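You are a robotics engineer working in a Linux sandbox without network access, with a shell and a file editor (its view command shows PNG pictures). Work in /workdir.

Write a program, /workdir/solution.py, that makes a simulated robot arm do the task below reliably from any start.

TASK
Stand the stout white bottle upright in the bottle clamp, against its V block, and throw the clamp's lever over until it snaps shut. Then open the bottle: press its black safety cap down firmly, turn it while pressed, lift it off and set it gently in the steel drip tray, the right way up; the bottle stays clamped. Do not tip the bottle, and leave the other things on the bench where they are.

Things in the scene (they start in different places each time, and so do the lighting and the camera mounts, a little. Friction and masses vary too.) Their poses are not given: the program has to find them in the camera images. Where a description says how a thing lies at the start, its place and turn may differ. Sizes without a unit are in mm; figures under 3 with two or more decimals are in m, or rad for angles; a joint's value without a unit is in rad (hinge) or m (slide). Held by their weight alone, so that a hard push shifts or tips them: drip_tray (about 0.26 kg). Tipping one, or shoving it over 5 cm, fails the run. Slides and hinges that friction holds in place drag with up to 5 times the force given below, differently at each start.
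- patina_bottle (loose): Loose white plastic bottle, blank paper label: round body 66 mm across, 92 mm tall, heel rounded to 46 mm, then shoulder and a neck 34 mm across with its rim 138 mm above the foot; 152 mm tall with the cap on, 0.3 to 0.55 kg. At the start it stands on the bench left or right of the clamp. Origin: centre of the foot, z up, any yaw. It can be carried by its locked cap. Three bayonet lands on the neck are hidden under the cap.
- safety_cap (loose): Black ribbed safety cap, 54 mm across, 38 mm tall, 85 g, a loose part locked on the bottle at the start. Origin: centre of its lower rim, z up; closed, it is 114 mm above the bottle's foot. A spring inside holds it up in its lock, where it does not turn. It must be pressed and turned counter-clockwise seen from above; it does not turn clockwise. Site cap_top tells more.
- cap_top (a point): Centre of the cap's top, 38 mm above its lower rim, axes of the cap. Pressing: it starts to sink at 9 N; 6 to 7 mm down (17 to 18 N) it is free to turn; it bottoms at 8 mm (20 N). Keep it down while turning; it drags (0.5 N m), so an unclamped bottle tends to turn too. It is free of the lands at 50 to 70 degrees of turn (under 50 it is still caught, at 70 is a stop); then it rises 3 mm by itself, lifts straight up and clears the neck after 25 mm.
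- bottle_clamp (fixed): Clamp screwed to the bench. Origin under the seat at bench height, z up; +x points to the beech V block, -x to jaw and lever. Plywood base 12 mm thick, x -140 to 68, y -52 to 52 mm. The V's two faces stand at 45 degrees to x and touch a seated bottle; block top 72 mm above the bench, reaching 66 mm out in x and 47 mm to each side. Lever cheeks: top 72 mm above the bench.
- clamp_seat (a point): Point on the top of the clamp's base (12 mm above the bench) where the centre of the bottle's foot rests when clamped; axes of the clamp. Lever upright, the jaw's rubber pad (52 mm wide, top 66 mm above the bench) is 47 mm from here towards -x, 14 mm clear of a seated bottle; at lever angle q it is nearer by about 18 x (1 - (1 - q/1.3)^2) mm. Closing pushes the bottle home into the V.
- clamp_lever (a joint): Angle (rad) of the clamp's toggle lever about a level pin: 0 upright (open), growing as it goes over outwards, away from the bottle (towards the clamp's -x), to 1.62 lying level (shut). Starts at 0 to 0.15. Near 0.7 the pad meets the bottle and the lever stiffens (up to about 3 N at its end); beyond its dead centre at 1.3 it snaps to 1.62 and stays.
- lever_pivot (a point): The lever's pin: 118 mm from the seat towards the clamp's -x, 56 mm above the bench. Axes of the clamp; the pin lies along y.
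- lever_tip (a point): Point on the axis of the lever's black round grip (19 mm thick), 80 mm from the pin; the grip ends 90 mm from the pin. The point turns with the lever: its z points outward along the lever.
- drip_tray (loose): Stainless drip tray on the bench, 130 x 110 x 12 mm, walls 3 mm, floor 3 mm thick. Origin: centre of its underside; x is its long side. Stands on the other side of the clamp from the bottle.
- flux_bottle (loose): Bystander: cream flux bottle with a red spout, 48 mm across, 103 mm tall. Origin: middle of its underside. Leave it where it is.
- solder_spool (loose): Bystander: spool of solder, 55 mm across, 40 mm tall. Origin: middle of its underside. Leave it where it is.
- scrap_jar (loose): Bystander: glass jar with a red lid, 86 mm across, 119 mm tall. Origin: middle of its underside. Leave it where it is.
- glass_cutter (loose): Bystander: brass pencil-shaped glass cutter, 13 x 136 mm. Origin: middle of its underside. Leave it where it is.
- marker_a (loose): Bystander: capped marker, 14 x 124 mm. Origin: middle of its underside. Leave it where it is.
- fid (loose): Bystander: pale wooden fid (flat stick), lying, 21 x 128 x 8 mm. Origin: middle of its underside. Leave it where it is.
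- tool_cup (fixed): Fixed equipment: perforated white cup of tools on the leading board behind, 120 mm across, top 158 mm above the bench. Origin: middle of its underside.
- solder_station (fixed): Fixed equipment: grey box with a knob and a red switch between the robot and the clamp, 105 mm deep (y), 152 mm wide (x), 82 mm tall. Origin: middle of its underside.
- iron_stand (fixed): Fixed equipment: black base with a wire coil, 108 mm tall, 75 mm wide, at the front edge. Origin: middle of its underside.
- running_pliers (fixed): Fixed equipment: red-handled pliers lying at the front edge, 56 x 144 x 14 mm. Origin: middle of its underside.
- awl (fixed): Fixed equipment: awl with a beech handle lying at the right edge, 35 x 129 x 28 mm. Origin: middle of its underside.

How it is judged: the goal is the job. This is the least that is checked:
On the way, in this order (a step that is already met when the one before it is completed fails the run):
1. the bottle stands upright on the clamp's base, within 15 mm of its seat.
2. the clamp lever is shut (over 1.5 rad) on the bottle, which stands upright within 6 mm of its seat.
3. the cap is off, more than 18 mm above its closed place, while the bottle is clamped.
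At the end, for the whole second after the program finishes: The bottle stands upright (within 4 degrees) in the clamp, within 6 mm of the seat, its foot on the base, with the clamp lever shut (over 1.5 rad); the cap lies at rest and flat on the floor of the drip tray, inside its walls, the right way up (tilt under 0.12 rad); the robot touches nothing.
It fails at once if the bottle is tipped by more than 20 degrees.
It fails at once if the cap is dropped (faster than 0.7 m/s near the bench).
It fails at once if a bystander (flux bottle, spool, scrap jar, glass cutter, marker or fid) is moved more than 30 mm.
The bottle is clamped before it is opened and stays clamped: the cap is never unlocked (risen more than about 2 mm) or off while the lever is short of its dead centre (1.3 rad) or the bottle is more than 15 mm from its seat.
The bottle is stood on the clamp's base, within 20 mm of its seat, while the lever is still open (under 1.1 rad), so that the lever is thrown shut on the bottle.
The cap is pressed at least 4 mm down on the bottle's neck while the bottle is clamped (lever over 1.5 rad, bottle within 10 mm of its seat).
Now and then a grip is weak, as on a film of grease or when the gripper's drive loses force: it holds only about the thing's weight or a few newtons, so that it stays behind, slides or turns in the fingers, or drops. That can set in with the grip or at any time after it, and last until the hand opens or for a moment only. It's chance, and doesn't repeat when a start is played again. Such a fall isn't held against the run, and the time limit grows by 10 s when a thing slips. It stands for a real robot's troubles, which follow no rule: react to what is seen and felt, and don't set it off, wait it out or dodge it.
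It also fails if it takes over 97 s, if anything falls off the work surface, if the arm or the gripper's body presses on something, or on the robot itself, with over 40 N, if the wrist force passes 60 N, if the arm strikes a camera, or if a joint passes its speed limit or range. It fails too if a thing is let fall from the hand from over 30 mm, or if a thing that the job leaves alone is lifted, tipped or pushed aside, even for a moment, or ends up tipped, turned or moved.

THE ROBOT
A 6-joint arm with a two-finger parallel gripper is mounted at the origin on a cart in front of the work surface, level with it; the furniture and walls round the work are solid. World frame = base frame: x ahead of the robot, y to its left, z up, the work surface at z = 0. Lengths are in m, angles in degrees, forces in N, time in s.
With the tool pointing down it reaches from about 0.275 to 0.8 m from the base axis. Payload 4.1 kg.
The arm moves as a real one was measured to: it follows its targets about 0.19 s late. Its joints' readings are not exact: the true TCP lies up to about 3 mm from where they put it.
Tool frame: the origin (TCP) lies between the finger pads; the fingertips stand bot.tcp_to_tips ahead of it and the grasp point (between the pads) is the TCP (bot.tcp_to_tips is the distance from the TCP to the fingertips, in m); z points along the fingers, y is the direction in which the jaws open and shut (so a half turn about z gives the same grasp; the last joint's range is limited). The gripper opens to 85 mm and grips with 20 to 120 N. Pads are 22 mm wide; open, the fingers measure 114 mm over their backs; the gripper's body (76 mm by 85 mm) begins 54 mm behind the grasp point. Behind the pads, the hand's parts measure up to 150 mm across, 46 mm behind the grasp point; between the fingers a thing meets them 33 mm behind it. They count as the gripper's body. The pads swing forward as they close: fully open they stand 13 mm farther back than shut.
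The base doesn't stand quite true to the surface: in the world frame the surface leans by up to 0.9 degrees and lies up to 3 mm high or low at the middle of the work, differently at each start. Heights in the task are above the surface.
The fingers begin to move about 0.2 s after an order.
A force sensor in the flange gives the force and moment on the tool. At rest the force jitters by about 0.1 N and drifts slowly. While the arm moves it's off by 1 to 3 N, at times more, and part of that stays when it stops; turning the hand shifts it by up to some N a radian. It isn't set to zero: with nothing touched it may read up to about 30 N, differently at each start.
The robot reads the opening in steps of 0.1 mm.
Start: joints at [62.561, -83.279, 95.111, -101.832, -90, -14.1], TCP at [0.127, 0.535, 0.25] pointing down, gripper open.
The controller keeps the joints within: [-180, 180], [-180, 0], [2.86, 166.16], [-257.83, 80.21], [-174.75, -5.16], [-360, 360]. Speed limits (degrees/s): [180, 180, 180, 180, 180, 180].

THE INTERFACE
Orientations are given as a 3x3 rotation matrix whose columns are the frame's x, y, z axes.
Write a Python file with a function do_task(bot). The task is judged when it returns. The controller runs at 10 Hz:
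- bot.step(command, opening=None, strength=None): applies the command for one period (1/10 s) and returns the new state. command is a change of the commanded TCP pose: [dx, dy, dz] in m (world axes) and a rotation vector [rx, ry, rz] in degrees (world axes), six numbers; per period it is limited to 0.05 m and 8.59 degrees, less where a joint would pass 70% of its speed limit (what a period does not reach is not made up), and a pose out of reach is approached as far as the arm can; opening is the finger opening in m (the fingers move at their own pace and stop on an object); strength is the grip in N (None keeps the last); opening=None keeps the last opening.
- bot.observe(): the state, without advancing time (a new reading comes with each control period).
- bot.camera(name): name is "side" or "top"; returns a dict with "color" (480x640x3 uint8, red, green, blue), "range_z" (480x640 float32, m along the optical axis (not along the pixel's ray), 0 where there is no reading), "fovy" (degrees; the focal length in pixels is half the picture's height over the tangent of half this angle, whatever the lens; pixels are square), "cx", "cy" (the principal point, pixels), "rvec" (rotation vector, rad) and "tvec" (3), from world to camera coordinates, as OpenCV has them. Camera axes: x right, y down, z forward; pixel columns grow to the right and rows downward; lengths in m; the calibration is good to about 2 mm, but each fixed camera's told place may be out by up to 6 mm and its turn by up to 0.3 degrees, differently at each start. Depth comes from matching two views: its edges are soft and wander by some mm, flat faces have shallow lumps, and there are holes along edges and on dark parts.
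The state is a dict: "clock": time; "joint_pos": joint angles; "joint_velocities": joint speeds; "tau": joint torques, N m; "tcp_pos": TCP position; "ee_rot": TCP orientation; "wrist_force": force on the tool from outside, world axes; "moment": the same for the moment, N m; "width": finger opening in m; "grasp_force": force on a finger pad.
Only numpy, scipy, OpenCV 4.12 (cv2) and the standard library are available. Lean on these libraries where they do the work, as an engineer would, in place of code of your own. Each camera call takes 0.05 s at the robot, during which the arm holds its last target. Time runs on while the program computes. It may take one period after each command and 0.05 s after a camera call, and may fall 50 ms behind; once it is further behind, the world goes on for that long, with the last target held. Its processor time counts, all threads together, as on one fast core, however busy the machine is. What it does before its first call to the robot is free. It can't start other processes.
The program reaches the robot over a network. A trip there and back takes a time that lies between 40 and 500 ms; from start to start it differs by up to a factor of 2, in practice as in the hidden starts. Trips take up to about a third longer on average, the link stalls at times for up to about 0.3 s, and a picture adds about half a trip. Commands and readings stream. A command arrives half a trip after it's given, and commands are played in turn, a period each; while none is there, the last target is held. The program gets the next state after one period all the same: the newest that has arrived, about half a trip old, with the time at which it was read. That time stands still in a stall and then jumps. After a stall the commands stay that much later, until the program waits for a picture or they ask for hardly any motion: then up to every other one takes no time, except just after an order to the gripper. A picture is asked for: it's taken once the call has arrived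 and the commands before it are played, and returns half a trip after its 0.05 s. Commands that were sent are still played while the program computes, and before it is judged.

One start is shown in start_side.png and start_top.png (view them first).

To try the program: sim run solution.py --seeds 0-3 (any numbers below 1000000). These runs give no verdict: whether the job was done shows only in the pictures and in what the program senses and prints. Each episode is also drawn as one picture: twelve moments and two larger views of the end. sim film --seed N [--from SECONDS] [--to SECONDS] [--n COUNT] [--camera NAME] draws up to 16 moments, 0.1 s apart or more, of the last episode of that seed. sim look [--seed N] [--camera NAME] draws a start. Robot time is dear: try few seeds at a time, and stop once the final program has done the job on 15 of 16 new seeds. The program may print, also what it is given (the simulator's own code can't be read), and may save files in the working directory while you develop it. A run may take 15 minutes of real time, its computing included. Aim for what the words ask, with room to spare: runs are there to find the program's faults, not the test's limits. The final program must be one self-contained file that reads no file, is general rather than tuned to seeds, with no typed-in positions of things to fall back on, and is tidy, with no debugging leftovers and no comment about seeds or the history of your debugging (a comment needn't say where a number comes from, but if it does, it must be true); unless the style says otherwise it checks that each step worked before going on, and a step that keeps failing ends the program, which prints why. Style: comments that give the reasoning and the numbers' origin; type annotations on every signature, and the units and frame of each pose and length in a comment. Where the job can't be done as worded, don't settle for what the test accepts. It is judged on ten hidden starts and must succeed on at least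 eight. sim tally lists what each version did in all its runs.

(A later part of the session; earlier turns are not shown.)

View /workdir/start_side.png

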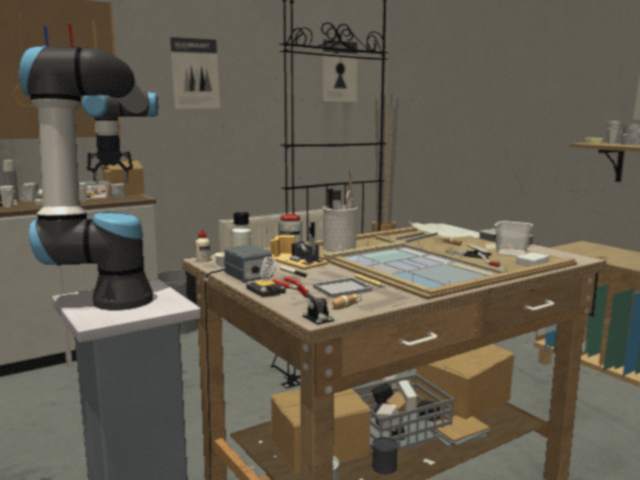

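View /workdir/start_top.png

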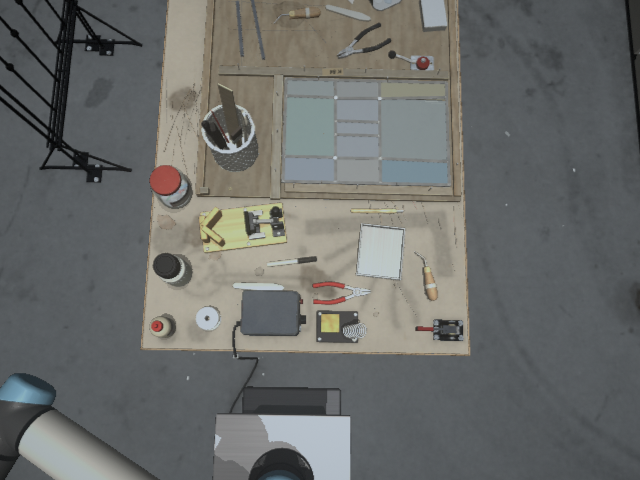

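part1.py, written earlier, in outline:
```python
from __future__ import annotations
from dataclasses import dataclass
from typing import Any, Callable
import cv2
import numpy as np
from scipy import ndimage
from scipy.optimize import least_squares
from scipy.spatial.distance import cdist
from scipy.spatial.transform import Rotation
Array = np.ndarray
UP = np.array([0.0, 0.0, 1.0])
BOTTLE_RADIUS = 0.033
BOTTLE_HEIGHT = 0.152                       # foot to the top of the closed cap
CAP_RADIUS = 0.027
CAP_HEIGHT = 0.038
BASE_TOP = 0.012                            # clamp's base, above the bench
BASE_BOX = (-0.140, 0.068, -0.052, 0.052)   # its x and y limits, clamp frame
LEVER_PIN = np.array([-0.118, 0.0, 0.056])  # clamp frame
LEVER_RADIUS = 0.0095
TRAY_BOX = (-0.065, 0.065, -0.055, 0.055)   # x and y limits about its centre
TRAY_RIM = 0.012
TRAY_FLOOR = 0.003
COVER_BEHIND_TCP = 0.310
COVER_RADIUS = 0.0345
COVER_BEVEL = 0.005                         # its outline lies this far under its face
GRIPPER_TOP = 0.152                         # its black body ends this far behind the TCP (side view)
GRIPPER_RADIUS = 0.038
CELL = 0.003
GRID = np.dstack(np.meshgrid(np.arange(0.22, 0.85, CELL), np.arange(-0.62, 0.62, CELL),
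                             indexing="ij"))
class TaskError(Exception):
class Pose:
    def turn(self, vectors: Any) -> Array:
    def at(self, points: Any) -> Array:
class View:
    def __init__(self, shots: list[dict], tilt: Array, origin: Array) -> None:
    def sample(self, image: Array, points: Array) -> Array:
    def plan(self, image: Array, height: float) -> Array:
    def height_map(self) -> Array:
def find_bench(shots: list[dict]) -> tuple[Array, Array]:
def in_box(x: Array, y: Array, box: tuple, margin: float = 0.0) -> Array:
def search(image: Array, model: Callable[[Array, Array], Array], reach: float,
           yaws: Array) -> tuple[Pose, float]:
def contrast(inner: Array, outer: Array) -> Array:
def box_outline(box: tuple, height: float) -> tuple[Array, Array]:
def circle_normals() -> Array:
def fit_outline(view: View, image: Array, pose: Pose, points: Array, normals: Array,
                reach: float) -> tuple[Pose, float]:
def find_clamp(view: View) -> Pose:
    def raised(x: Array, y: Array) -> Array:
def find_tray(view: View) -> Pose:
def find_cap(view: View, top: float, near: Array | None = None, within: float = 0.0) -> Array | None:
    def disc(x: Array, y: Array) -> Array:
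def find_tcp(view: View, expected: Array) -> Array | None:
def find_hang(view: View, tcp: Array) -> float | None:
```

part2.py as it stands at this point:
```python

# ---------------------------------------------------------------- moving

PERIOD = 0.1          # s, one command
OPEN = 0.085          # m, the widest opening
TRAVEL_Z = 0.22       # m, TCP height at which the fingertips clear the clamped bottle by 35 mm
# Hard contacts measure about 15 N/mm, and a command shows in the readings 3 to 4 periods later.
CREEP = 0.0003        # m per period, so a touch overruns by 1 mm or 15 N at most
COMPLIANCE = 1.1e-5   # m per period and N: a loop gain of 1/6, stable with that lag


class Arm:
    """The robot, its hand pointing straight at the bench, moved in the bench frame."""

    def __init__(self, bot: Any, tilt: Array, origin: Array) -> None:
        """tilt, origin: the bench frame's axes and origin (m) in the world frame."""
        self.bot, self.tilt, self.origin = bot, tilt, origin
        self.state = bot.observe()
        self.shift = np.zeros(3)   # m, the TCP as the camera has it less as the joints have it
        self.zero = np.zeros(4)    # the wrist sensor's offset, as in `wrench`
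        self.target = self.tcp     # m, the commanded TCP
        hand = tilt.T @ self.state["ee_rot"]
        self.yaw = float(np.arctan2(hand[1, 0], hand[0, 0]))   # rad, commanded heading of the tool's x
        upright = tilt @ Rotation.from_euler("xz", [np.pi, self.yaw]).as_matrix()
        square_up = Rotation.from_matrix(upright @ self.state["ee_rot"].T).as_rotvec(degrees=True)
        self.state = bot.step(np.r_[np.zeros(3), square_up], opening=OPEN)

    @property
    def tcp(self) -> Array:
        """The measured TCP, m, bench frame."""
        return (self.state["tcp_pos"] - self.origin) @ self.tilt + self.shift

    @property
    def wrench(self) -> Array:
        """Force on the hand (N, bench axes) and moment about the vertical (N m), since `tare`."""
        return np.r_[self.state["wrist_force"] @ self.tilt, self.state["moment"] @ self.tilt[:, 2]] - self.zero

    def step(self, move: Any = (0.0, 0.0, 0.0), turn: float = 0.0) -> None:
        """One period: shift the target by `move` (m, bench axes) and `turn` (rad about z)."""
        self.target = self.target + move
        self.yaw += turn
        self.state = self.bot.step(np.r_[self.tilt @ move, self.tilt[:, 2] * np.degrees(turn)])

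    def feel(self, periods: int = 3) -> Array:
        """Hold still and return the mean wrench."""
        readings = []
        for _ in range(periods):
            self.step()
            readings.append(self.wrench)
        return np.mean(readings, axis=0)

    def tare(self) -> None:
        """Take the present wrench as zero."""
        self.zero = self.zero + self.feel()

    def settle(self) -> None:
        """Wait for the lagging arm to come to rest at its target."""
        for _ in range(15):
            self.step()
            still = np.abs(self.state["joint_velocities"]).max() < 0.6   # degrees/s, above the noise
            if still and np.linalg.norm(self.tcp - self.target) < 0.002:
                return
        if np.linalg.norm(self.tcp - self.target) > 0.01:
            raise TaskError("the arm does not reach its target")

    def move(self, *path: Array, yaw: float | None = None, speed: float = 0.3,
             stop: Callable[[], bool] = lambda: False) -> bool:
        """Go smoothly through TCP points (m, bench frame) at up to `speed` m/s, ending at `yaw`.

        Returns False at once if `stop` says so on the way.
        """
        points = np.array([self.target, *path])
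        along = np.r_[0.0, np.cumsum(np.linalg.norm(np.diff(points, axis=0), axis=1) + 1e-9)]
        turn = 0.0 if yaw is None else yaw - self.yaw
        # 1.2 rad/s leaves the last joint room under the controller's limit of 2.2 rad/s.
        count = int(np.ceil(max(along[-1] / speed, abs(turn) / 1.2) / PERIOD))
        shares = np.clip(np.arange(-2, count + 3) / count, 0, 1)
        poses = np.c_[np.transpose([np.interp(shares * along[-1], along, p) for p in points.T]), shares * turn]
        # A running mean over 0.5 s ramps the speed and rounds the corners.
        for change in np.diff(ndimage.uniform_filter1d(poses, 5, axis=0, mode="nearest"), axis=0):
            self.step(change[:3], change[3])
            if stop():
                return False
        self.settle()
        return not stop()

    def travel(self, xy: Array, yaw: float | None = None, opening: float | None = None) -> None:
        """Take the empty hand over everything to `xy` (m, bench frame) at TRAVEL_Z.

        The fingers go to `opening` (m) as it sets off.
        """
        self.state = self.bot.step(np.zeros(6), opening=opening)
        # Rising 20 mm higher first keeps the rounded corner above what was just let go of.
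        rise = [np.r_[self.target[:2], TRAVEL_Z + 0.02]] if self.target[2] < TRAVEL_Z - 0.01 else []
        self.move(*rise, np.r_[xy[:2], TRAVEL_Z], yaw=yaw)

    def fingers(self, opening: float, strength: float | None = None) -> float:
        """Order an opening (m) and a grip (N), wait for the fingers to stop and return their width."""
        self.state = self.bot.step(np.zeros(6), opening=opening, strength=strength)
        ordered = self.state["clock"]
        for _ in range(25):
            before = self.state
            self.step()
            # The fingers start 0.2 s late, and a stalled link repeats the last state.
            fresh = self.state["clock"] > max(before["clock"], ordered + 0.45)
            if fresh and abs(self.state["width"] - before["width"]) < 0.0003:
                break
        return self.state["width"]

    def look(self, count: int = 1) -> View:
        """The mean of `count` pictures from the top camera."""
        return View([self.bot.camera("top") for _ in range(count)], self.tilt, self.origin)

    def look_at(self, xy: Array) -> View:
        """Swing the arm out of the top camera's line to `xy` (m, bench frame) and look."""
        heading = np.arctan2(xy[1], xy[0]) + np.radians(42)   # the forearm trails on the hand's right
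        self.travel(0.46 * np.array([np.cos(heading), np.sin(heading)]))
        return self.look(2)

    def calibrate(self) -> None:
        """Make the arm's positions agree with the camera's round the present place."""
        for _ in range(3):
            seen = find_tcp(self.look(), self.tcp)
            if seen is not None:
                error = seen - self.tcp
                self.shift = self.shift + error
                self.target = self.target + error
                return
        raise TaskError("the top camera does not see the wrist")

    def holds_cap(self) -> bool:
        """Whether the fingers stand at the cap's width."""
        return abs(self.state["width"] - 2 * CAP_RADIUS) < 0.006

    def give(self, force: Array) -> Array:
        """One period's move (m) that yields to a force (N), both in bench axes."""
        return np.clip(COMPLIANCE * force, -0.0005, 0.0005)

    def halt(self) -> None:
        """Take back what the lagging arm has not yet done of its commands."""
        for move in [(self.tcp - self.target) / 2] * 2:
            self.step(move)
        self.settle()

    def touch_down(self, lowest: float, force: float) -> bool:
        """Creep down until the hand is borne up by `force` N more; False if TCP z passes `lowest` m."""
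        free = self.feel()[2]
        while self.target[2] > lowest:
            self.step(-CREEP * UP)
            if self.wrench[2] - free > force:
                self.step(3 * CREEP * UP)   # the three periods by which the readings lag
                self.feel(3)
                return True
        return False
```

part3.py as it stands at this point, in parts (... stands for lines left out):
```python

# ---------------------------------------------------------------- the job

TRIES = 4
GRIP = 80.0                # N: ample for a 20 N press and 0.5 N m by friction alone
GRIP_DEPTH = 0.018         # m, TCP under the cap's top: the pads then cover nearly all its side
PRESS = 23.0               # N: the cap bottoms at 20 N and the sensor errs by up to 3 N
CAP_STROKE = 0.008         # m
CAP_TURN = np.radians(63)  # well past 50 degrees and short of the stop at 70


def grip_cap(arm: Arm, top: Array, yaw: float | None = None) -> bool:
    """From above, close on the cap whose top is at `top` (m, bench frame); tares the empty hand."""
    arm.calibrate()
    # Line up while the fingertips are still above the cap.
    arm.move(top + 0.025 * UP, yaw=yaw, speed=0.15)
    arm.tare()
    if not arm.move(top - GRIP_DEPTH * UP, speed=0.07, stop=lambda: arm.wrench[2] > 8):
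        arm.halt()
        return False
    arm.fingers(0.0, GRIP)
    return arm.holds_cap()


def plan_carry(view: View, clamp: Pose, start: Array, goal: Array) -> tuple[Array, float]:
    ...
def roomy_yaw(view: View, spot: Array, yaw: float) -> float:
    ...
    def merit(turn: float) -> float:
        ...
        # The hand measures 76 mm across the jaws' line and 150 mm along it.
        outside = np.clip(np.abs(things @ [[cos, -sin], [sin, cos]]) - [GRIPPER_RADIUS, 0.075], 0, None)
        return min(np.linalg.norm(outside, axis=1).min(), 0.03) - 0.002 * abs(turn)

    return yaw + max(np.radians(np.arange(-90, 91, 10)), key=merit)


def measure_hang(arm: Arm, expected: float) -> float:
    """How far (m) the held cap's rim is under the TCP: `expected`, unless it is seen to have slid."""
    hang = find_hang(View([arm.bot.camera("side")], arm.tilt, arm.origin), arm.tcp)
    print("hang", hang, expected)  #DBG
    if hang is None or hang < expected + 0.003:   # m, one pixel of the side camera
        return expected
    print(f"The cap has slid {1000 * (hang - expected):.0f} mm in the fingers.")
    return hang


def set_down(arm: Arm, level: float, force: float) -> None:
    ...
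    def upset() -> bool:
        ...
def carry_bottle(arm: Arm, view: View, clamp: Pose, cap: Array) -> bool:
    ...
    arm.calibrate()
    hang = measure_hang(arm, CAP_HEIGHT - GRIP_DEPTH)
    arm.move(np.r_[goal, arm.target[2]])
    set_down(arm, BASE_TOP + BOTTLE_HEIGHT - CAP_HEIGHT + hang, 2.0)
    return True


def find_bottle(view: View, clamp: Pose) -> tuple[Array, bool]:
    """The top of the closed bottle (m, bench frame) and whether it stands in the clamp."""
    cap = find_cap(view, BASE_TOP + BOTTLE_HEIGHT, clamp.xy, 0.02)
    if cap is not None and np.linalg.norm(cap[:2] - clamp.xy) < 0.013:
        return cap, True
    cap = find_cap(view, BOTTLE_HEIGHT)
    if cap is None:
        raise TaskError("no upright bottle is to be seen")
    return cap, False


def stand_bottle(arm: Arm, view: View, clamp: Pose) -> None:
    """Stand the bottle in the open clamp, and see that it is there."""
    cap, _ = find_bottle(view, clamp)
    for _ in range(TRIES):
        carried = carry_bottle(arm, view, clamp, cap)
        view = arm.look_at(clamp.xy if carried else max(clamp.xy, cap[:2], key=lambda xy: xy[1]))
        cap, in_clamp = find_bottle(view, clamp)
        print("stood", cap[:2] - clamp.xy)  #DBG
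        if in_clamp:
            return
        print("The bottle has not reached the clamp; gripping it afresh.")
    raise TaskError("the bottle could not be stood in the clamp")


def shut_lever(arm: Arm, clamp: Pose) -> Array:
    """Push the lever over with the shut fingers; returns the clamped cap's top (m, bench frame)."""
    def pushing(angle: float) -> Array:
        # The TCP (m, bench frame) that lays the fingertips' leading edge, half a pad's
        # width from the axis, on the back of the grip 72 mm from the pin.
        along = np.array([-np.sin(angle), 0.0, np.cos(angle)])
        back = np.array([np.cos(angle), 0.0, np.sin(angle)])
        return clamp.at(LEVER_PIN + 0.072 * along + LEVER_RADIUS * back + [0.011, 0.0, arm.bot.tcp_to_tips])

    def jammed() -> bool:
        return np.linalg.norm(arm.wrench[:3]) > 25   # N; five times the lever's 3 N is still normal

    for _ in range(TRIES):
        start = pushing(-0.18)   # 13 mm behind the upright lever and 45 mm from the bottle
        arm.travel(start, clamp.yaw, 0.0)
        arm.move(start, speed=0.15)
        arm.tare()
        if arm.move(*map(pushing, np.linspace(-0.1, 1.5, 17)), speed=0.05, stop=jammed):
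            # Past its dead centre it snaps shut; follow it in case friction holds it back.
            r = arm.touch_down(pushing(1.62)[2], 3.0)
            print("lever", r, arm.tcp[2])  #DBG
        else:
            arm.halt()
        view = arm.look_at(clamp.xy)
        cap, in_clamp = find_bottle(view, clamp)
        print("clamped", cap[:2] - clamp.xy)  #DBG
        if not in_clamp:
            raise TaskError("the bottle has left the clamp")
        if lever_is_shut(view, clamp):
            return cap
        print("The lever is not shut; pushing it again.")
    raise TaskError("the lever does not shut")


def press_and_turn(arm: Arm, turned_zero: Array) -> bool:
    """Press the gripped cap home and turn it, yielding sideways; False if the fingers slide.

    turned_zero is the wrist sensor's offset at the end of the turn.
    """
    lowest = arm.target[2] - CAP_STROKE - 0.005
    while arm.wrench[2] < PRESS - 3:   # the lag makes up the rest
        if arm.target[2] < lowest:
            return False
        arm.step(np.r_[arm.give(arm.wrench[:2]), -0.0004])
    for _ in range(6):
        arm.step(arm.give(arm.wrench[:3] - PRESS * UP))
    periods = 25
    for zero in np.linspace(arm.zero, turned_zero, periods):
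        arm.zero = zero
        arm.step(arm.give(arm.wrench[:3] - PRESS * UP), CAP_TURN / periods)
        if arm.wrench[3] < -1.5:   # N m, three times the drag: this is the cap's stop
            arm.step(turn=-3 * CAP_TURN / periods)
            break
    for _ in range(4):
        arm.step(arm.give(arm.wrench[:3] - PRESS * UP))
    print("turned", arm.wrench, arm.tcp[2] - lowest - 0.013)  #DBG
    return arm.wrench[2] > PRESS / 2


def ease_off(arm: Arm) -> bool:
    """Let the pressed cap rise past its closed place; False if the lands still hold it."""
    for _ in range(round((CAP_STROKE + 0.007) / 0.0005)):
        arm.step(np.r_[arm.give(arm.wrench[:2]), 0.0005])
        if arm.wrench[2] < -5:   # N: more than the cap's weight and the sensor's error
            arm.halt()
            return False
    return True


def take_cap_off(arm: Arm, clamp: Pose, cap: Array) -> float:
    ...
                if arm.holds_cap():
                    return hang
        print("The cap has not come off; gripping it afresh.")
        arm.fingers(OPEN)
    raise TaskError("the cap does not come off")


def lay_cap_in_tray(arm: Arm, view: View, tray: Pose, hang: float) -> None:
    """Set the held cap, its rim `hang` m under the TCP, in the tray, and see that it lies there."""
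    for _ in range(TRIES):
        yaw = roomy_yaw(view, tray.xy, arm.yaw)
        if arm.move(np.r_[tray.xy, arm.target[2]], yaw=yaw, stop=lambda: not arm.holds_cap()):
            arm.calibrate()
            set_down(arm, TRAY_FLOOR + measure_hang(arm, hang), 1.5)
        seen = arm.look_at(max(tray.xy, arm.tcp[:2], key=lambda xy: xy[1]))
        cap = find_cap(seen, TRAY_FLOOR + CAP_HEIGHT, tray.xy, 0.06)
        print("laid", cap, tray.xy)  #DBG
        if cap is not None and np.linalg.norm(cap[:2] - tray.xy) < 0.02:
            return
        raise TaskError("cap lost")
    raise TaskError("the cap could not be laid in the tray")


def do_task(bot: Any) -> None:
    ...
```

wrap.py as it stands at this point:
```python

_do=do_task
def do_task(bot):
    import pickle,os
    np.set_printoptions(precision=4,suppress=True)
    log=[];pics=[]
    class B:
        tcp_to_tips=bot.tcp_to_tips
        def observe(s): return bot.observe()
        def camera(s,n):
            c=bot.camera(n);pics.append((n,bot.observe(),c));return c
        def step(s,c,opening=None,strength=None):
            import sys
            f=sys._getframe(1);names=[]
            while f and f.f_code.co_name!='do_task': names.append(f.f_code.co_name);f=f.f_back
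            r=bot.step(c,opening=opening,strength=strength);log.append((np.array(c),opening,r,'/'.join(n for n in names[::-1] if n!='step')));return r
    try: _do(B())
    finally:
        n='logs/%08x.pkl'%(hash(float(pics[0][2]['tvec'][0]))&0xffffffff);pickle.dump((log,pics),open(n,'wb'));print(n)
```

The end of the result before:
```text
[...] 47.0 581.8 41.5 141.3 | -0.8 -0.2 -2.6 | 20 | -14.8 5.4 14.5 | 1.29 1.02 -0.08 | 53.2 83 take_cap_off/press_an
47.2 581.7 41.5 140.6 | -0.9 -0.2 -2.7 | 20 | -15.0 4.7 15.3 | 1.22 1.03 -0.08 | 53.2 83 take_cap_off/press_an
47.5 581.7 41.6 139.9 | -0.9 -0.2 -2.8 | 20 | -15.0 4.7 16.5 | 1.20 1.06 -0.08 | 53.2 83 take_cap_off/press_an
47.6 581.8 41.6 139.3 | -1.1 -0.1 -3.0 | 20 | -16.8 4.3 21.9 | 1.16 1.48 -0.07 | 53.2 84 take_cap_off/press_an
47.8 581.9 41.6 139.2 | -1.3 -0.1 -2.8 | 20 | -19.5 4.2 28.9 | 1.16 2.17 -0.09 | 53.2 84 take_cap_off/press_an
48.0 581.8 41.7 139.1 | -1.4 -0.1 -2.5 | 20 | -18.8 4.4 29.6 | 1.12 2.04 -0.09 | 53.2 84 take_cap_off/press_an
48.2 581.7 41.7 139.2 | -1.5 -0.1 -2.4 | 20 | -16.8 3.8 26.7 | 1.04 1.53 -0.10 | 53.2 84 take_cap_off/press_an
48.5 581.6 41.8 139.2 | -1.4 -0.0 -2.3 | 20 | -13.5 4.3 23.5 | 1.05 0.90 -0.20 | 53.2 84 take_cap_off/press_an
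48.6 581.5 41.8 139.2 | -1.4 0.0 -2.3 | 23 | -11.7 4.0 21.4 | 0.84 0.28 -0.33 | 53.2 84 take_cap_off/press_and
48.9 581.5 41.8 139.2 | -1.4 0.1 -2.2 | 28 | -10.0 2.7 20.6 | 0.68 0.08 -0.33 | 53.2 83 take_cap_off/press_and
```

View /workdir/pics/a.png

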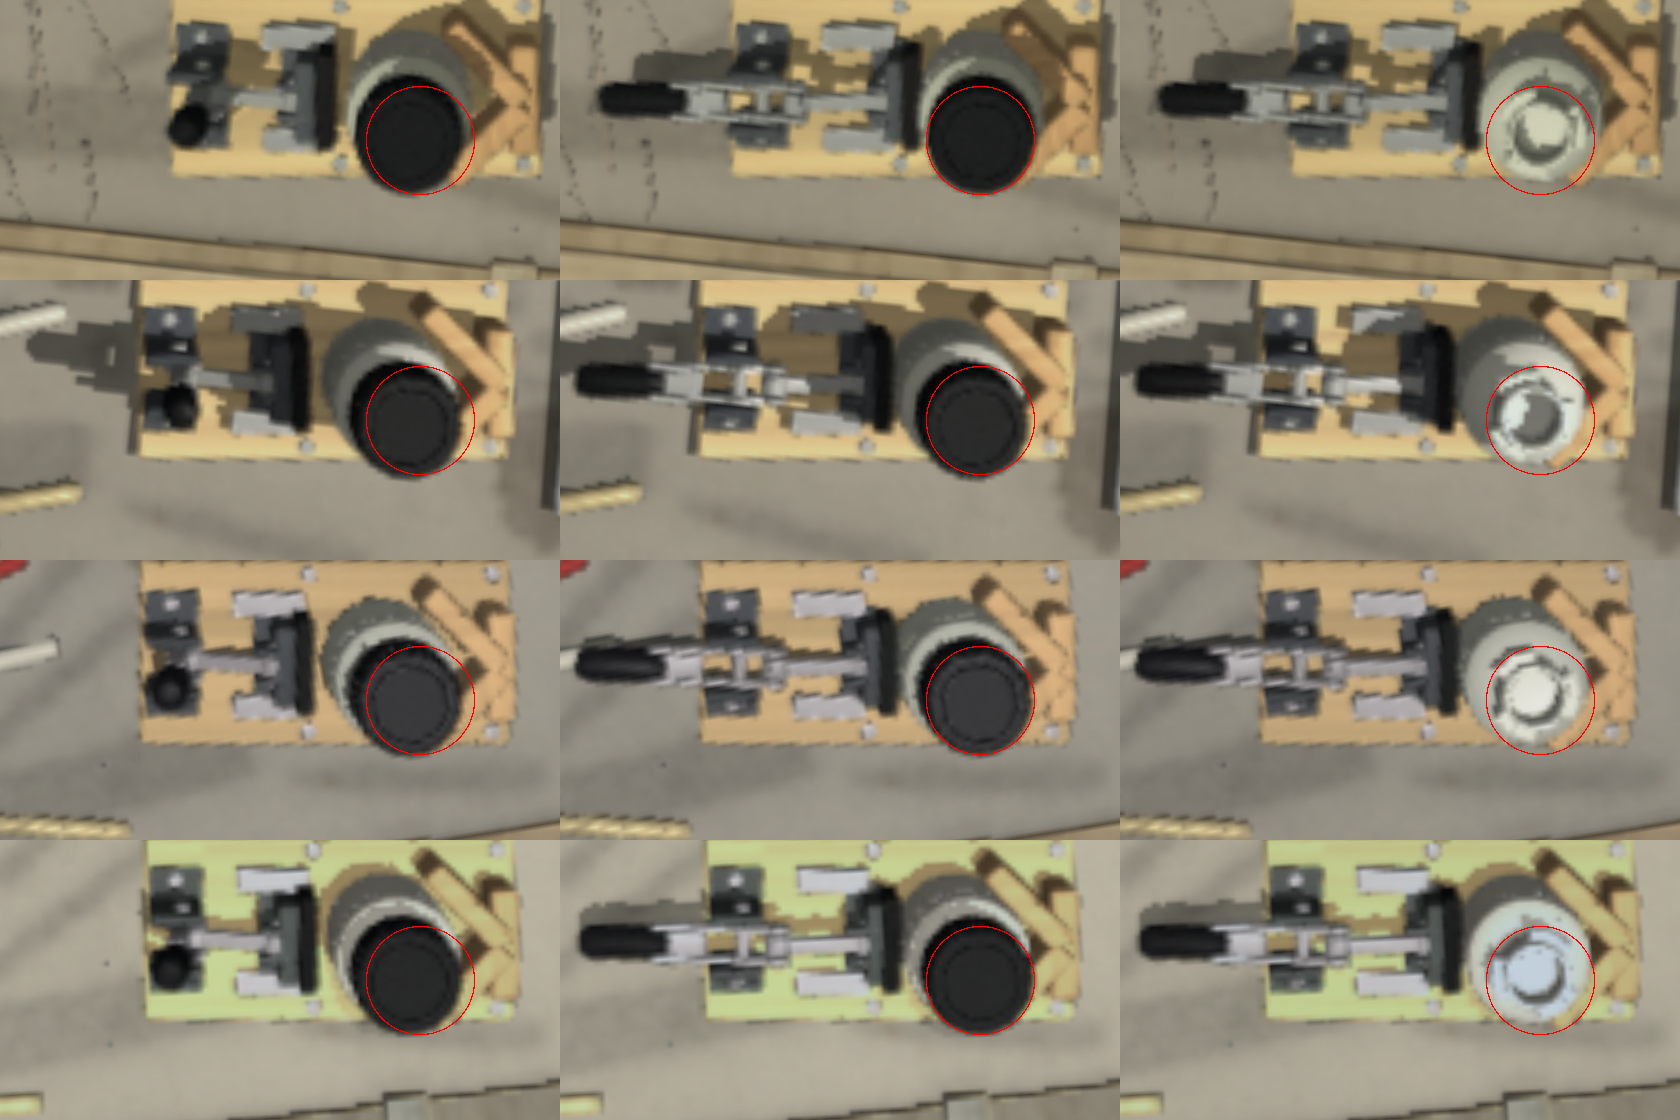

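```bash
cd /workdir; cat > t3.py <<'E'
from part1 import *
import pickle,sys
np.set_printoptions(precision=1,suppress=True,linewidth=200)
rows=[]
for f in sys.argv[1:]:
    log,pics=pickle.load(open(f,'rb'));b=find_bench([p[2] for p in pics[:3]]);v0=View([p[2] for p in pics[:3]],*b);c=find_clamp(v0);ims=[];print(f,np.degrees(b[0][:2,2])*10)
    for n,s,p in pics[3:]:
        if n!='top':continue
        v=View([p],*b);w=np.s_[10:138,260:460];sh=cv2.phaseCorrelate(v0.grey[w].copy(),v.grey[w].copy(),cv2.createHanningWindow((200,128),cv2.CV_32F))[0]
        t=(s['tcp_pos']-b[1])@b[0];k=find_tcp(v,t)
        print(round(s['clock']),np.array(sh)*2.4,(v.eye-v0.eye)*1e3,t*1e3,None if k is None else (k-t)*1e3)
        if k is not None and abs(np.hypot(*t[:2])-.46)>.015:
            X,Y=np.meshgrid(*[np.arange(.055,-.055,-.0004)]*2,indexing='ij');im=np.uint8(v.sample(v.color,k+np.dstack([X,Y,X*0+.305])))[...,::-1].copy();im[abs(np.hypot(X,Y)-.0345)<.0002]=(0,0,255);ims.append(im)
    rows.append(np.hstack(ims[:3]+ims[-1:]))
cv2.imwrite('pics/a.png',np.vstack(rows))
E
python3 t3.py logs/{8758f4e0,94ecf1f0,680f22f0,21dc1a90}.pkl
```

View /workdir/pics/a.png

```text
logs/8758f4e0.pkl [ 8.4 -1.4]
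6 [-0.  0.] [0. 0. 0.] [ 561.6 -336.   220. ] [-4.3  5.9 -4.7]
14 [-0. -0.] [0. 0. 0.] [579.6 -30.3 224.2] [-4.2  5.4 -2.3]
23 [-0.  0.] [0. 0. 0.] [355.6 290.9 222.3] [-5.4  5.2 -0.5]
23 [-0.  0.] [0. 0. 0.] [355.6 291.  222.3] [-5.4  5.3 -0.9]
37 [-0. -0.] [0. 0. 0.] [355.6 290.9 222.3] [-5.4  5.1 -0.5]
37 [-0.  0.] [0. 0. 0.] [355.6 291.  222.3] [-5.3  5.5 -1.2]
39 [-0.  0.] [0. 0. 0.] [579.5 -23.8 222.3] [-4.6  5.5 -2.3]
57 [ 0. -0.] [0. 0. 0.] [495.1 243.7 193. ] [-5.   5.7 -1.6]
67 [ 0. -0.] [0. 0. 0.] [169.9 423.4 221.5] None
67 [ 0. -0.] [0. 0. 0.] [169.9 423.4 221.5] None
logs/94ecf1f0.pkl [-1.9 -7.3]
5 [ 0. -0.] [0. 0. 0.] [ 426.6 -263.   220. ] [1.8 3.1 7.8]
15 [-0.  0.] [0. 0. 0.] [539.7 111.5 225. ] [1.1 0.  8.7]
24 [-0. -0.] [0. 0. 0.] [265.6 374.4 211.2] [ 2.8 -2.   8.2]
24 [ 0. -0.] [0. 0. 0.] [265.6 374.4 211.2] [ 2.8 -2.3  8.8]
39 [0. 0.] [0. 0. 0.] [265.6 374.4 211.2] [ 2.7 -1.6  7.5]
39 [-0.  0.] [0. 0. 0.] [265.6 374.4 211.2] [ 2.7 -1.5  7.2]
42 [0. 0.] [0. 0. 0.] [543.4 117.8 211.2] [0.9 0.1 8.8]
59 [0. 0.] [0. 0. 0.] [551.4 277.5 183.8] [ 1.5 -1.1  8.5]
69 [0. 0.] [0. 0. 0.] [165.8 429.4 211.4] None
69 [-0.  0.] [0. 0. 0.] [165.7 429.4 211.4] None
logs/680f22f0.pkl [-7.7  0.1]
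5 [-0. -0.] [0. 0. 0.] [ 471.4 -386.9  220. ] [-0.7 -1.3  5.8]
15 [-0. -0.] [0. 0. 0.] [565.   34.1 213. ] [-1.3 -3.2  4. ]
23 [ 0. -0.] [0. 0. 0.] [321.3 333.4 216. ] [-1.6 -4.8  2.8]
23 [ 0. -0.] [0. 0. 0.] [321.2 333.4 215.9] [-1.7 -4.9  3.2]
38 [-0. -0.] [0. 0. 0.] [321.2 333.3 215.9] [-1.7 -5.1  3.2]
38 [ 0. -0.] [0. 0. 0.] [321.2 333.4 215.9] [-1.8 -4.6  2.7]
41 [ 0. -0.] [0. 0. 0.] [567.6  40.2 216. ] [-1.6 -3.   4.4]
52 [-0. -0.] [0. 0. 0.] [568.1  40.2 215.4] [-1.7 -3.1  4.9]
68 [-0. -0.] [0. 0. 0.] [480.5 257.2 186.5] [-1.8 -3.8  2.6]
78 [ 0. -0.] [0. 0. 0.] [159.6 435.5 217.3] None
78 [ 0. -0.] [0. 0. 0.] [159.6 435.5 217.3] None
logs/21dc1a90.pkl [5.6 1.1]
6 [-0.  0.] [0. 0. 0.] [ 560.8 -276.2  220. ] [-6.4  1.7 -5.8]
14 [-0.  0.] [0. 0. 0.] [580.2  34.1 226.7] [-4.5  1.3 -5.4]
23 [-0.  0.] [0. 0. 0.] [323.5 329.9 225.5] [-4.1  1.7 -4.5]
23 [0. 0.] [0. 0. 0.] [323.5 329.9 225.5] [-4.2  1.8 -4.8]
38 [ 0. -0.] [0. 0. 0.] [323.5 329.9 225.5] [-4.1  1.9 -5. ]
38 [-0. -0.] [0. 0. 0.] [323.4 329.9 225.5] [-4.3  2.1 -5.4]
41 [-0.  0.] [0. 0. 0.] [580.2  39.5 225.5] [-4.8  1.6 -5.4]
58 [0. 0.] [0. 0. 0.] [489.2 266.6 197.2] [-4.   1.8 -6. ]
67 [-0.  0.] [0. 0. 0.] [154.1 432.9 225.9] None
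68 [0. 0.] [0. 0. 0.] [154.  432.9 225.9] None
```

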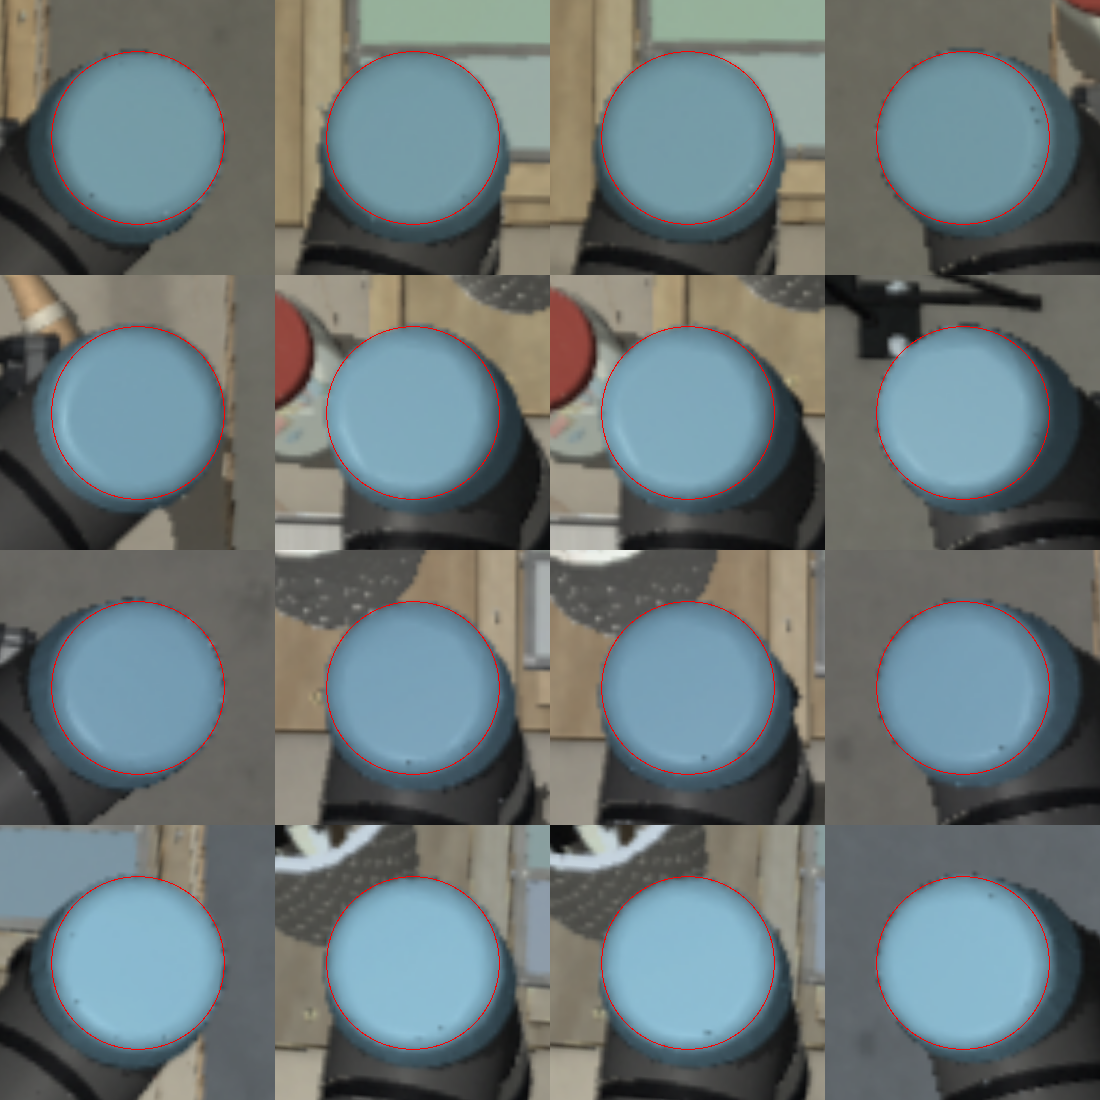

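```bash
cd /workdir; cat > ed.py <<'E'
class F:
    def __init__(s,p): s.p=p;s.t=open(p).read()
    def rep(s,a,b):
        assert s.t.count(a)==1,(s.t.count(a),a);s.t=s.t.replace(a,b);s.save()
    def between(s,a,b,n):
        i=s.t.index(a);j=s.t.index(b,i);s.t=s.t[:i]+n+s.t[j:];s.save()
    def save(s): open(s.p,'w').write(s.t)
E
python3 - <<'E'
from ed import F
f=F('part2.py')
f.rep('''        self.zero = np.zeros(4) ''','''        self.trim = np.zeros(3)    # m, the error that touch has found in the camera's TCP
        self.zero = np.zeros(4) ''')
f.rep('''        self.move(*rise, np.r_[xy[:2], TRAVEL_Z], yaw=yaw)
''','''        # A long straight line would graze the inner limit of reach, 0.275 m, so bow it outwards.
        middle = (self.target[:2] + xy[:2]) / 2
        middle *= max(1.0, 0.40 / np.linalg.norm(middle))
        self.move(*rise, np.r_[middle, TRAVEL_Z], np.r_[xy[:2], TRAVEL_Z], yaw=yaw, speed=0.36)
''')
f.rep('''                error = seen - self.tcp
                self.shift = self.shift + error
                self.target = self.target + error
''','''                self.correct(seen + self.trim - self.tcp)
''')
f.rep('''    def calibrate(''','''    def correct(self, error: Array) -> None:
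        """Without moving, take the TCP to be `error` (m, bench axes) from where it was thought to be."""
        self.shift = self.shift + error
        self.target = self.target + error

    def calibrate(''')
f.rep('''    def give(''','''    def slipping(self) -> bool:
        """Whether the cap is gone from the fingers or the grip has lost its force."""
        return not self.holds_cap() or self.state["grasp_force"] < 15   # N; no grip is ordered under 20

    def give(''')
f=F('part3.py')
f.rep('''    arm.fingers(0.0, GRIP)
    return arm.holds_cap()
''','''    arm.fingers(0.0, GRIP)
    return not arm.slipping()
''')
f.between('def measure_hang','def find_bottle','''def seen_slide(arm: Arm, hang: float) -> float:
    """How far (m) the held cap has slid down since its rim was `hang` m under the TCP."""
    seen = find_hang(View([arm.bot.camera("side")], arm.tilt, arm.origin), arm.tcp)
    print("hang", seen, hang)  #DBG
    return seen - hang if seen is not None and seen > hang + 0.003 else 0.0   # 3 mm is one pixel


def lower(arm: Arm, goal: Array, speed: float) -> bool:
    """Take the TCP down to `goal` (m, bench frame) at `speed` m/s; False if the load meets something or is lost."""
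    free = arm.wrench[2]
    # A load in a weak grip slides before it passes on much force, so less is taken for a touch.
    if arm.move(goal, speed=speed,
                stop=lambda: not arm.holds_cap() or arm.wrench[2] - free > (4 if arm.slipping() else 10)):
        return True
    arm.halt()
    return False


def seat_bottle(arm: Arm, clamp: Pose) -> None:
    """With the bottle just above the base, feel for each face of the V and go to touch both.

    The jaw cannot be left to do this: its rubber holds the bottle on the first face it meets.
    """
    start = arm.target
    free = arm.feel()[:3]
    sag = start - arm.tcp
    corner = np.zeros(3)
    # The faces are square to each other, so each is reached without rubbing on the other.
    for inward in clamp.turn([[1, 1, 0], [1, -1, 0]]) / np.sqrt(2):
        while (free - arm.wrench[:3]) @ inward < 1.5:   # N, five times the noise at this pace
            if (arm.target - start) @ inward > 0.014 or arm.slipping():
                arm.move(start)
                return
            arm.step(2 * CREEP * inward)
        corner += ((arm.tcp + sag - start) @ inward - 0.0005) * inward   # less what the touch has bent
        arm.step(start - arm.target)
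        arm.feel(4)
    arm.move(start + corner)
    # The jaws centre the cap along the clamp's y, so the TCP is now on the clamp's middle line.
    across = clamp.turn([0, 1, 0])
    error = (clamp.at([0, 0, 0]) - arm.target) @ across * across
    print("seat", corner, error)  #DBG
    arm.trim = arm.trim + error
    arm.correct(error)


def carry_bottle(arm: Arm, view: View, clamp: Pose, cap: Array, in_clamp: bool) -> None:
    """One try at bringing the bottle, its top at `cap` (m, bench frame), to rest against the V.

    Ends with the bottle standing or out of the fingers, so that they may be opened.
    """
    hang = CAP_HEIGHT - GRIP_DEPTH
    level = BASE_TOP + BOTTLE_HEIGHT - GRIP_DEPTH   # m, TCP height with the foot on the base
    # 6 mm short of the seat the bottle has most room between the V and the open jaw.
    goal = clamp.at([-0.006, 0.0, level + HOVER])
    if not in_clamp:
        via, foot = plan_carry(view, clamp, cap[:2], goal[:2])
    arm.travel(cap, clamp.yaw, OPEN)
    if not grip_cap(arm, cap):
        return
    start = arm.target
    arm.move(start + 0.008 * UP, speed=0.04)
    print("weight", arm.wrench[2], arm.state["grasp_force"], arm.shift)  #DBG
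    if arm.feel(2)[2] > -2.0 or arm.slipping():   # N; the lightest bottle weighs 3 N
        arm.touch_down(start[2], TOUCH)
        return
    if not in_clamp:
        height = foot + BOTTLE_HEIGHT - GRIP_DEPTH

        def turn_back() -> bool:
            # With a failing grip the bottle goes to the nearer of its two safe places.
            return not arm.holds_cap() or (arm.slipping() and np.linalg.norm((arm.target - start)[:2]) < 0.04)

        # The rise goes 20 mm higher than needed, which the rounded corner takes off again.
        if not arm.move(np.r_[start[:2], height + 0.02], np.r_[via, height], np.r_[goal[:2], height],
                        speed=0.18, stop=turn_back):
            if arm.holds_cap():
                arm.move(np.r_[start[:2], arm.target[2]], np.r_[start[:2], min(arm.target[2], start[2] + 0.03)])
                lower(arm, start + (seen_slide(arm, hang) + HOVER) * UP, 0.03)
                arm.touch_down(start[2], TOUCH)
            return
        arm.calibrate()
        goal[2] += seen_slide(arm, hang)
    arm.move(np.r_[goal[:2], arm.target[2]])
    free = arm.wrench[:2]
    for _ in range(TRIES):
        down = lower(arm, goal, 0.07)
        rub = arm.wrench[:2] - free
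        if np.linalg.norm(rub) > 3:   # N: the bottle rubs on the block or the jaw, so give way
            goal[:2] += 0.003 * rub / np.linalg.norm(rub)
            arm.move(np.r_[goal[:2], arm.target[2]])
        if down or arm.slipping() or arm.tcp[2] < level + 0.025:
            break
    else:
        raise TaskError("the bottle does not go into the clamp")
    if down and not arm.slipping():
        seat_bottle(arm, clamp)
    if down:
        r = arm.touch_down(level - HOVER, TOUCH)
        print("touch", r, arm.tcp[2] - level)  #DBG


''')
f.between('def stand_bottle','def shut_lever','''def stand_bottle(arm: Arm, view: View, clamp: Pose) -> None:
    """Stand the bottle against the V of the open clamp, and see that it is there."""
    cap, in_clamp = find_bottle(view, clamp)
    for _ in range(TRIES):
        carry_bottle(arm, view, clamp, cap, in_clamp)
        arm.fingers(OPEN)
        view = arm.look_at(clamp.xy)
        cap, in_clamp = find_bottle(view, clamp)
        print("stood", cap[:2] - clamp.xy)  #DBG
        # The jaw takes up a gap along the clamp, but not one across it.
        if in_clamp and abs((cap - clamp.at([0, 0, 0])) @ clamp.turn([0, 1, 0])) < 0.0028:
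            return
        print("The bottle is not at its seat; gripping it afresh.")
    raise TaskError("the bottle could not be stood in the clamp")


''')
f.rep('np.linspace(-0.1, 1.5, 17)','np.linspace(-0.1, 1.52, 17)')
f.rep('''CAP_STROKE = ''','''TOUCH = 1.5                # N, taken for a touch while creeping
HOVER = 0.005              # m, the doubt in heights, which is crossed at a creep
CAP_STROKE = ''')
f.between('    while arm.wrench[2] < PRESS - 3','    periods = 25','''    while arm.wrench[2] < PRESS - 2:   # the lag makes up the rest
        if arm.target[2] < lowest or arm.slipping():
            return False
        # Quickly through the soft spring, slowing as the hard bottom nears.
        arm.step(np.r_[arm.give(arm.wrench[:2]), -min(0.0005, 5e-5 * (PRESS - arm.wrench[2]))])
    for _ in range(4):
        arm.step(arm.give(arm.wrench[:3] - PRESS * UP))
''')
f.rep('''        if arm.wrench[3] < -1.5:''','''        if arm.slipping():
            return False
        if arm.wrench[3] < -1.5:''')
f.rep('''        if arm.wrench[2] < -5:   #''','''        if arm.wrench[2] < -5 or arm.slipping():   #''')
f.rep("False if the lands still hold it.","False if the lands hold it or the grip fails.")
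f.between('def lay_cap_in_tray','def do_task','''def find_loose_cap(view: View) -> Array:
    """The top (m, bench frame) of the cap lying level in the tray, on the bench or on something."""
    for top in np.arange(TRAY_FLOOR + CAP_HEIGHT, 0.18, 0.014):
        cap = find_cap(view, top)
        if cap is not None:
            return cap
    raise TaskError("the cap has fallen and is not to be seen lying the right way up")


def lay_cap_in_tray(arm: Arm, view: View, tray: Pose, hang: float) -> None:
    """Set the held cap, its rim `hang` m under the TCP, in the tray, and see that it lies there."""
    clear = arm.target[2]   # m, a TCP height at which the cap passes over the open bottle
    for _ in range(TRIES):
        level = TRAY_FLOOR + hang
        # A light grip carries the cap, and lets it slide before a knock can grow hard.
        arm.bot.step(np.zeros(6), strength=30.0)
        # 35 mm up it clears the tray even if it has slid to the fingertips.
        path = [np.r_[arm.target[:2], clear], np.r_[tray.xy, clear], np.r_[tray.xy, level + 0.035]]
        if arm.move(*path, yaw=roomy_yaw(view, tray.xy, arm.yaw), speed=0.22, stop=lambda: not arm.holds_cap()):
            arm.calibrate()
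            if lower(arm, np.r_[tray.xy, level + HOVER + seen_slide(arm, hang)], 0.03):
                r = arm.touch_down(level - HOVER, TOUCH)
                print("touch", r, arm.tcp[2] - level)  #DBG
        arm.fingers(NARROW)
        view = arm.look_at(tray.xy)
        cap = find_loose_cap(view)
        print("laid", cap - tray.at([0, 0, 0]))  #DBG
        # Within 22 mm of the middle the cap is clear of all four walls.
        if np.linalg.norm(cap[:2] - tray.xy) < 0.022 and cap[2] < TRAY_RIM + CAP_HEIGHT:
            return
        print("The cap is not in the middle of the tray; picking it up.")
        arm.travel(cap, roomy_yaw(view, cap[:2], arm.yaw), NARROW)
        # Grip it 8 mm higher than on the bottle, to keep the fingertips above walls and clutter.
        hang = CAP_HEIGHT - GRIP_DEPTH + 0.008
        grip_cap(arm, cap + 0.008 * UP)
    raise TaskError("the cap could not be laid in the tray")


''')
f.rep('PRESS = 23.0 ','''NARROW = 0.068             # m, an opening that frees the cap and fits between the tray's walls
PRESS = 23.0 ''')
f=F('part2.py')
f.between('    def look_at','        self.travel(0.46','''    def look_at(self, xy: Array) -> View:
        """Swing the arm out of the top camera's sight of `xy` (m, bench frame) and of its own place; look."""
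        # It goes to the left of both, and far enough for the forearm that trails on the hand's right.
        heading = max(np.arctan2(p[1], p[0]) for p in (xy, self.target)) + np.radians(42)
''')
E
cat part1.py part2.py part3.py wrap.py > dev.py; sim run dev.py --seeds 2; sim run dev.py --seeds 5-9
```

```text
seed 2: ran (71.76 s, 0.51 s of it while the program computed)
  peaks (forces smoothed over 0.04 s; joint_speed as a share of its limit): {'wrist_N': 26.45, 'joint_speed': 0.35}
  printed:
    weight -4.892668431562816 84.17508635669947 [0.0019 0.0029 0.0081]
    hang 0.01799999999999996 0.02
    seat [-0.0021  0.0054  0.    ] [ 0.0017  0.0001 -0.    ]
    touch True -0.00036951719639044533
    stood [ 0.0012 -0.0002]
    lever False 0.08193707969503426
    clamped [ 0.0007 -0.0003]
    turned [ 0.772   1.0242 23.403  -0.1931] -0.007174812466472379
    hang 0.013999999999999957 0.02082518753352769
    touch True -0.00022915205399592561
    laid [ 0.001  -0.0021  0.041 ]
    Done: the bottle is clamped and open, and its cap is in the tray.
    logs/94ecf1f0.pkl
seed 2 drawn, picture: /workdir/pics/film_19_2.png
1 run
seed 5: ran (70.23 s, 0.53 s of it while the program computed)
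  peaks (forces smoothed over 0.04 s; joint_speed as a share of its limit): {'wrist_N': 25.7, 'joint_speed': 0.35}
  printed:
    weight -6.310604988363755 84.54081416130066 [-0.0021 -0.0015 -0.0002]
    hang 0.01899999999999996 0.02
    seat [0.0018 0.0059 0.    ] [-0.001   0.0001  0.    ]
    touch True -0.00018154596735620032
    stood [-0.0002 -0.0014]
    lever False 0.08184015964996486
    clamped [ 0.0004 -0.0002]
    turned [-2.464   3.4774 23.0068 -0.1534] -0.00705968865871655
    hang 0.023999999999999966 0.020940311341283463
    touch True 0.00056060214981438
    laid [ 0.001  -0.0032  0.041 ]
    Done: the bottle is clamped and open, and its cap is in the tray.
    logs/414bd050.pkl
seed 6: ran (68.69 s, 0.5 s of it while the program computed)
  peaks (forces smoothed over 0.04 s; joint_speed as a share of its limit): {'wrist_N': 26.06, 'joint_speed': 0.34}
  printed:
    weight -4.899178279614158 83.99365976058846 [-0.0033 -0.0014  0.0049]
    hang 0.01599999999999996 0.02
    seat [0.0019 0.0057 0.    ] [-0.0008  0.0002  0.    ]
    touch True 0.0007236445305000561
    stood [-0.0007 -0.001 ]
    lever True 0.08230160603833842
    clamped [ 0.0005 -0.0002]
    turned [-4.1095  5.3159 23.2848 -0.141 ] -0.0070660100314809005
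    hang 0.019999999999999962 0.020933989968519112
    touch True 0.0005825742686777283
    laid [ 0.0011 -0.005   0.041 ]
    Done: the bottle is clamped and open, and its cap is in the tray.
    logs/6893b680.pkl
seed 7: ran (67.53 s, 0.49 s of it while the program computed)
  peaks (forces smoothed over 0.04 s; joint_speed as a share of its limit): {'wrist_N': 27.27, 'joint_speed': 0.35}
  printed:
    weight -5.95399185686295 84.41704619675875 [-0.0009 -0.0001 -0.0014]
    hang 0.01599999999999996 0.02
    seat [0.0001 0.0061 0.    ] [ 0. -0. -0.]
    touch True 0.000415937336186889
    stood [-0.0001 -0.0001]
    lever True 0.08459884665469532
    clamped [0.0002 0.0003]
    turned [-5.633   4.1023 25.1547 -0.2118] -0.006954392486336213
    hang 0.01599999999999996 0.021045607513663772
    touch True 0.0005368530675632574
    laid [ 0.0036 -0.0035  0.041 ]
    Done: the bottle is clamped and open, and its cap is in the tray.
    logs/0c27c460.pkl
seed 8: ran (69.37 s, 0.5 s of it while the program computed)
  peaks (forces smoothed over 0.04 s; joint_speed as a share of its limit): {'wrist_N': 26.74, 'joint_speed': 0.35}
  printed:
    weight -5.04518153437997 84.13139074109495 [-0.0002 -0.0011 -0.0016]
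    hang 0.01599999999999996 0.02
    seat [0.0015 0.0061 0.    ] [-0.0013  0.      0.    ]
    touch True 0.0010944503057096766
    stood [ 0.0008 -0.0004]
    lever True 0.0861973612881068
    clamped [0.0011 0.0003]
    turned [-5.4057  3.18   25.5069 -0.2094] -0.007114548612156506
    hang 0.01899999999999996 0.020885451387843534
    touch True -0.00022049660628376683
    laid [ 0.0015 -0.0048  0.041 ]
    Done: the bottle is clamped and open, and its cap is in the tray.
    logs/1cf8e4e8.pkl
seed 9: ran (69.33 s, 0.57 s of it while the program computed)
  peaks (forces smoothed over 0.04 s; joint_speed as a share of its limit): {'wrist_N': 28.15, 'joint_speed': 0.35}
  printed:
    weight -6.264433899297688 84.43072552122658 [ 0.0068  0.0031 -0.0012]
    hang 0.01899999999999996 0.02
    seat [0.0002 0.0058 0.    ] [-0.0004 -0.      0.    ]
    touch True 0.0009379072489716367
    stood [ 0.0005 -0.0007]
    lever True 0.0829919877558172
    clamped [0.0014 0.0004]
    turned [-8.3767  4.3172 24.5538 -0.2243] -0.006844630605177969
    hang 0.022999999999999965 0.0211553693948221
    touch True -0.001249095840820183
    laid [ 0.0011 -0.0054  0.041 ]
    Done: the bottle is clamped and open, and its cap is in the tray.
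    logs/25783860.pkl
seed 5 drawn, picture: /workdir/pics/film_24_5.png
seed 6 drawn, picture: /workdir/pics/film_24_6.png
seed 7 drawn, picture: /workdir/pics/film_24_7.png
seed 8 drawn, picture: /workdir/pics/film_24_8.png
seed 9 drawn, picture: /workdir/pics/film_24_9.png
5 run
```

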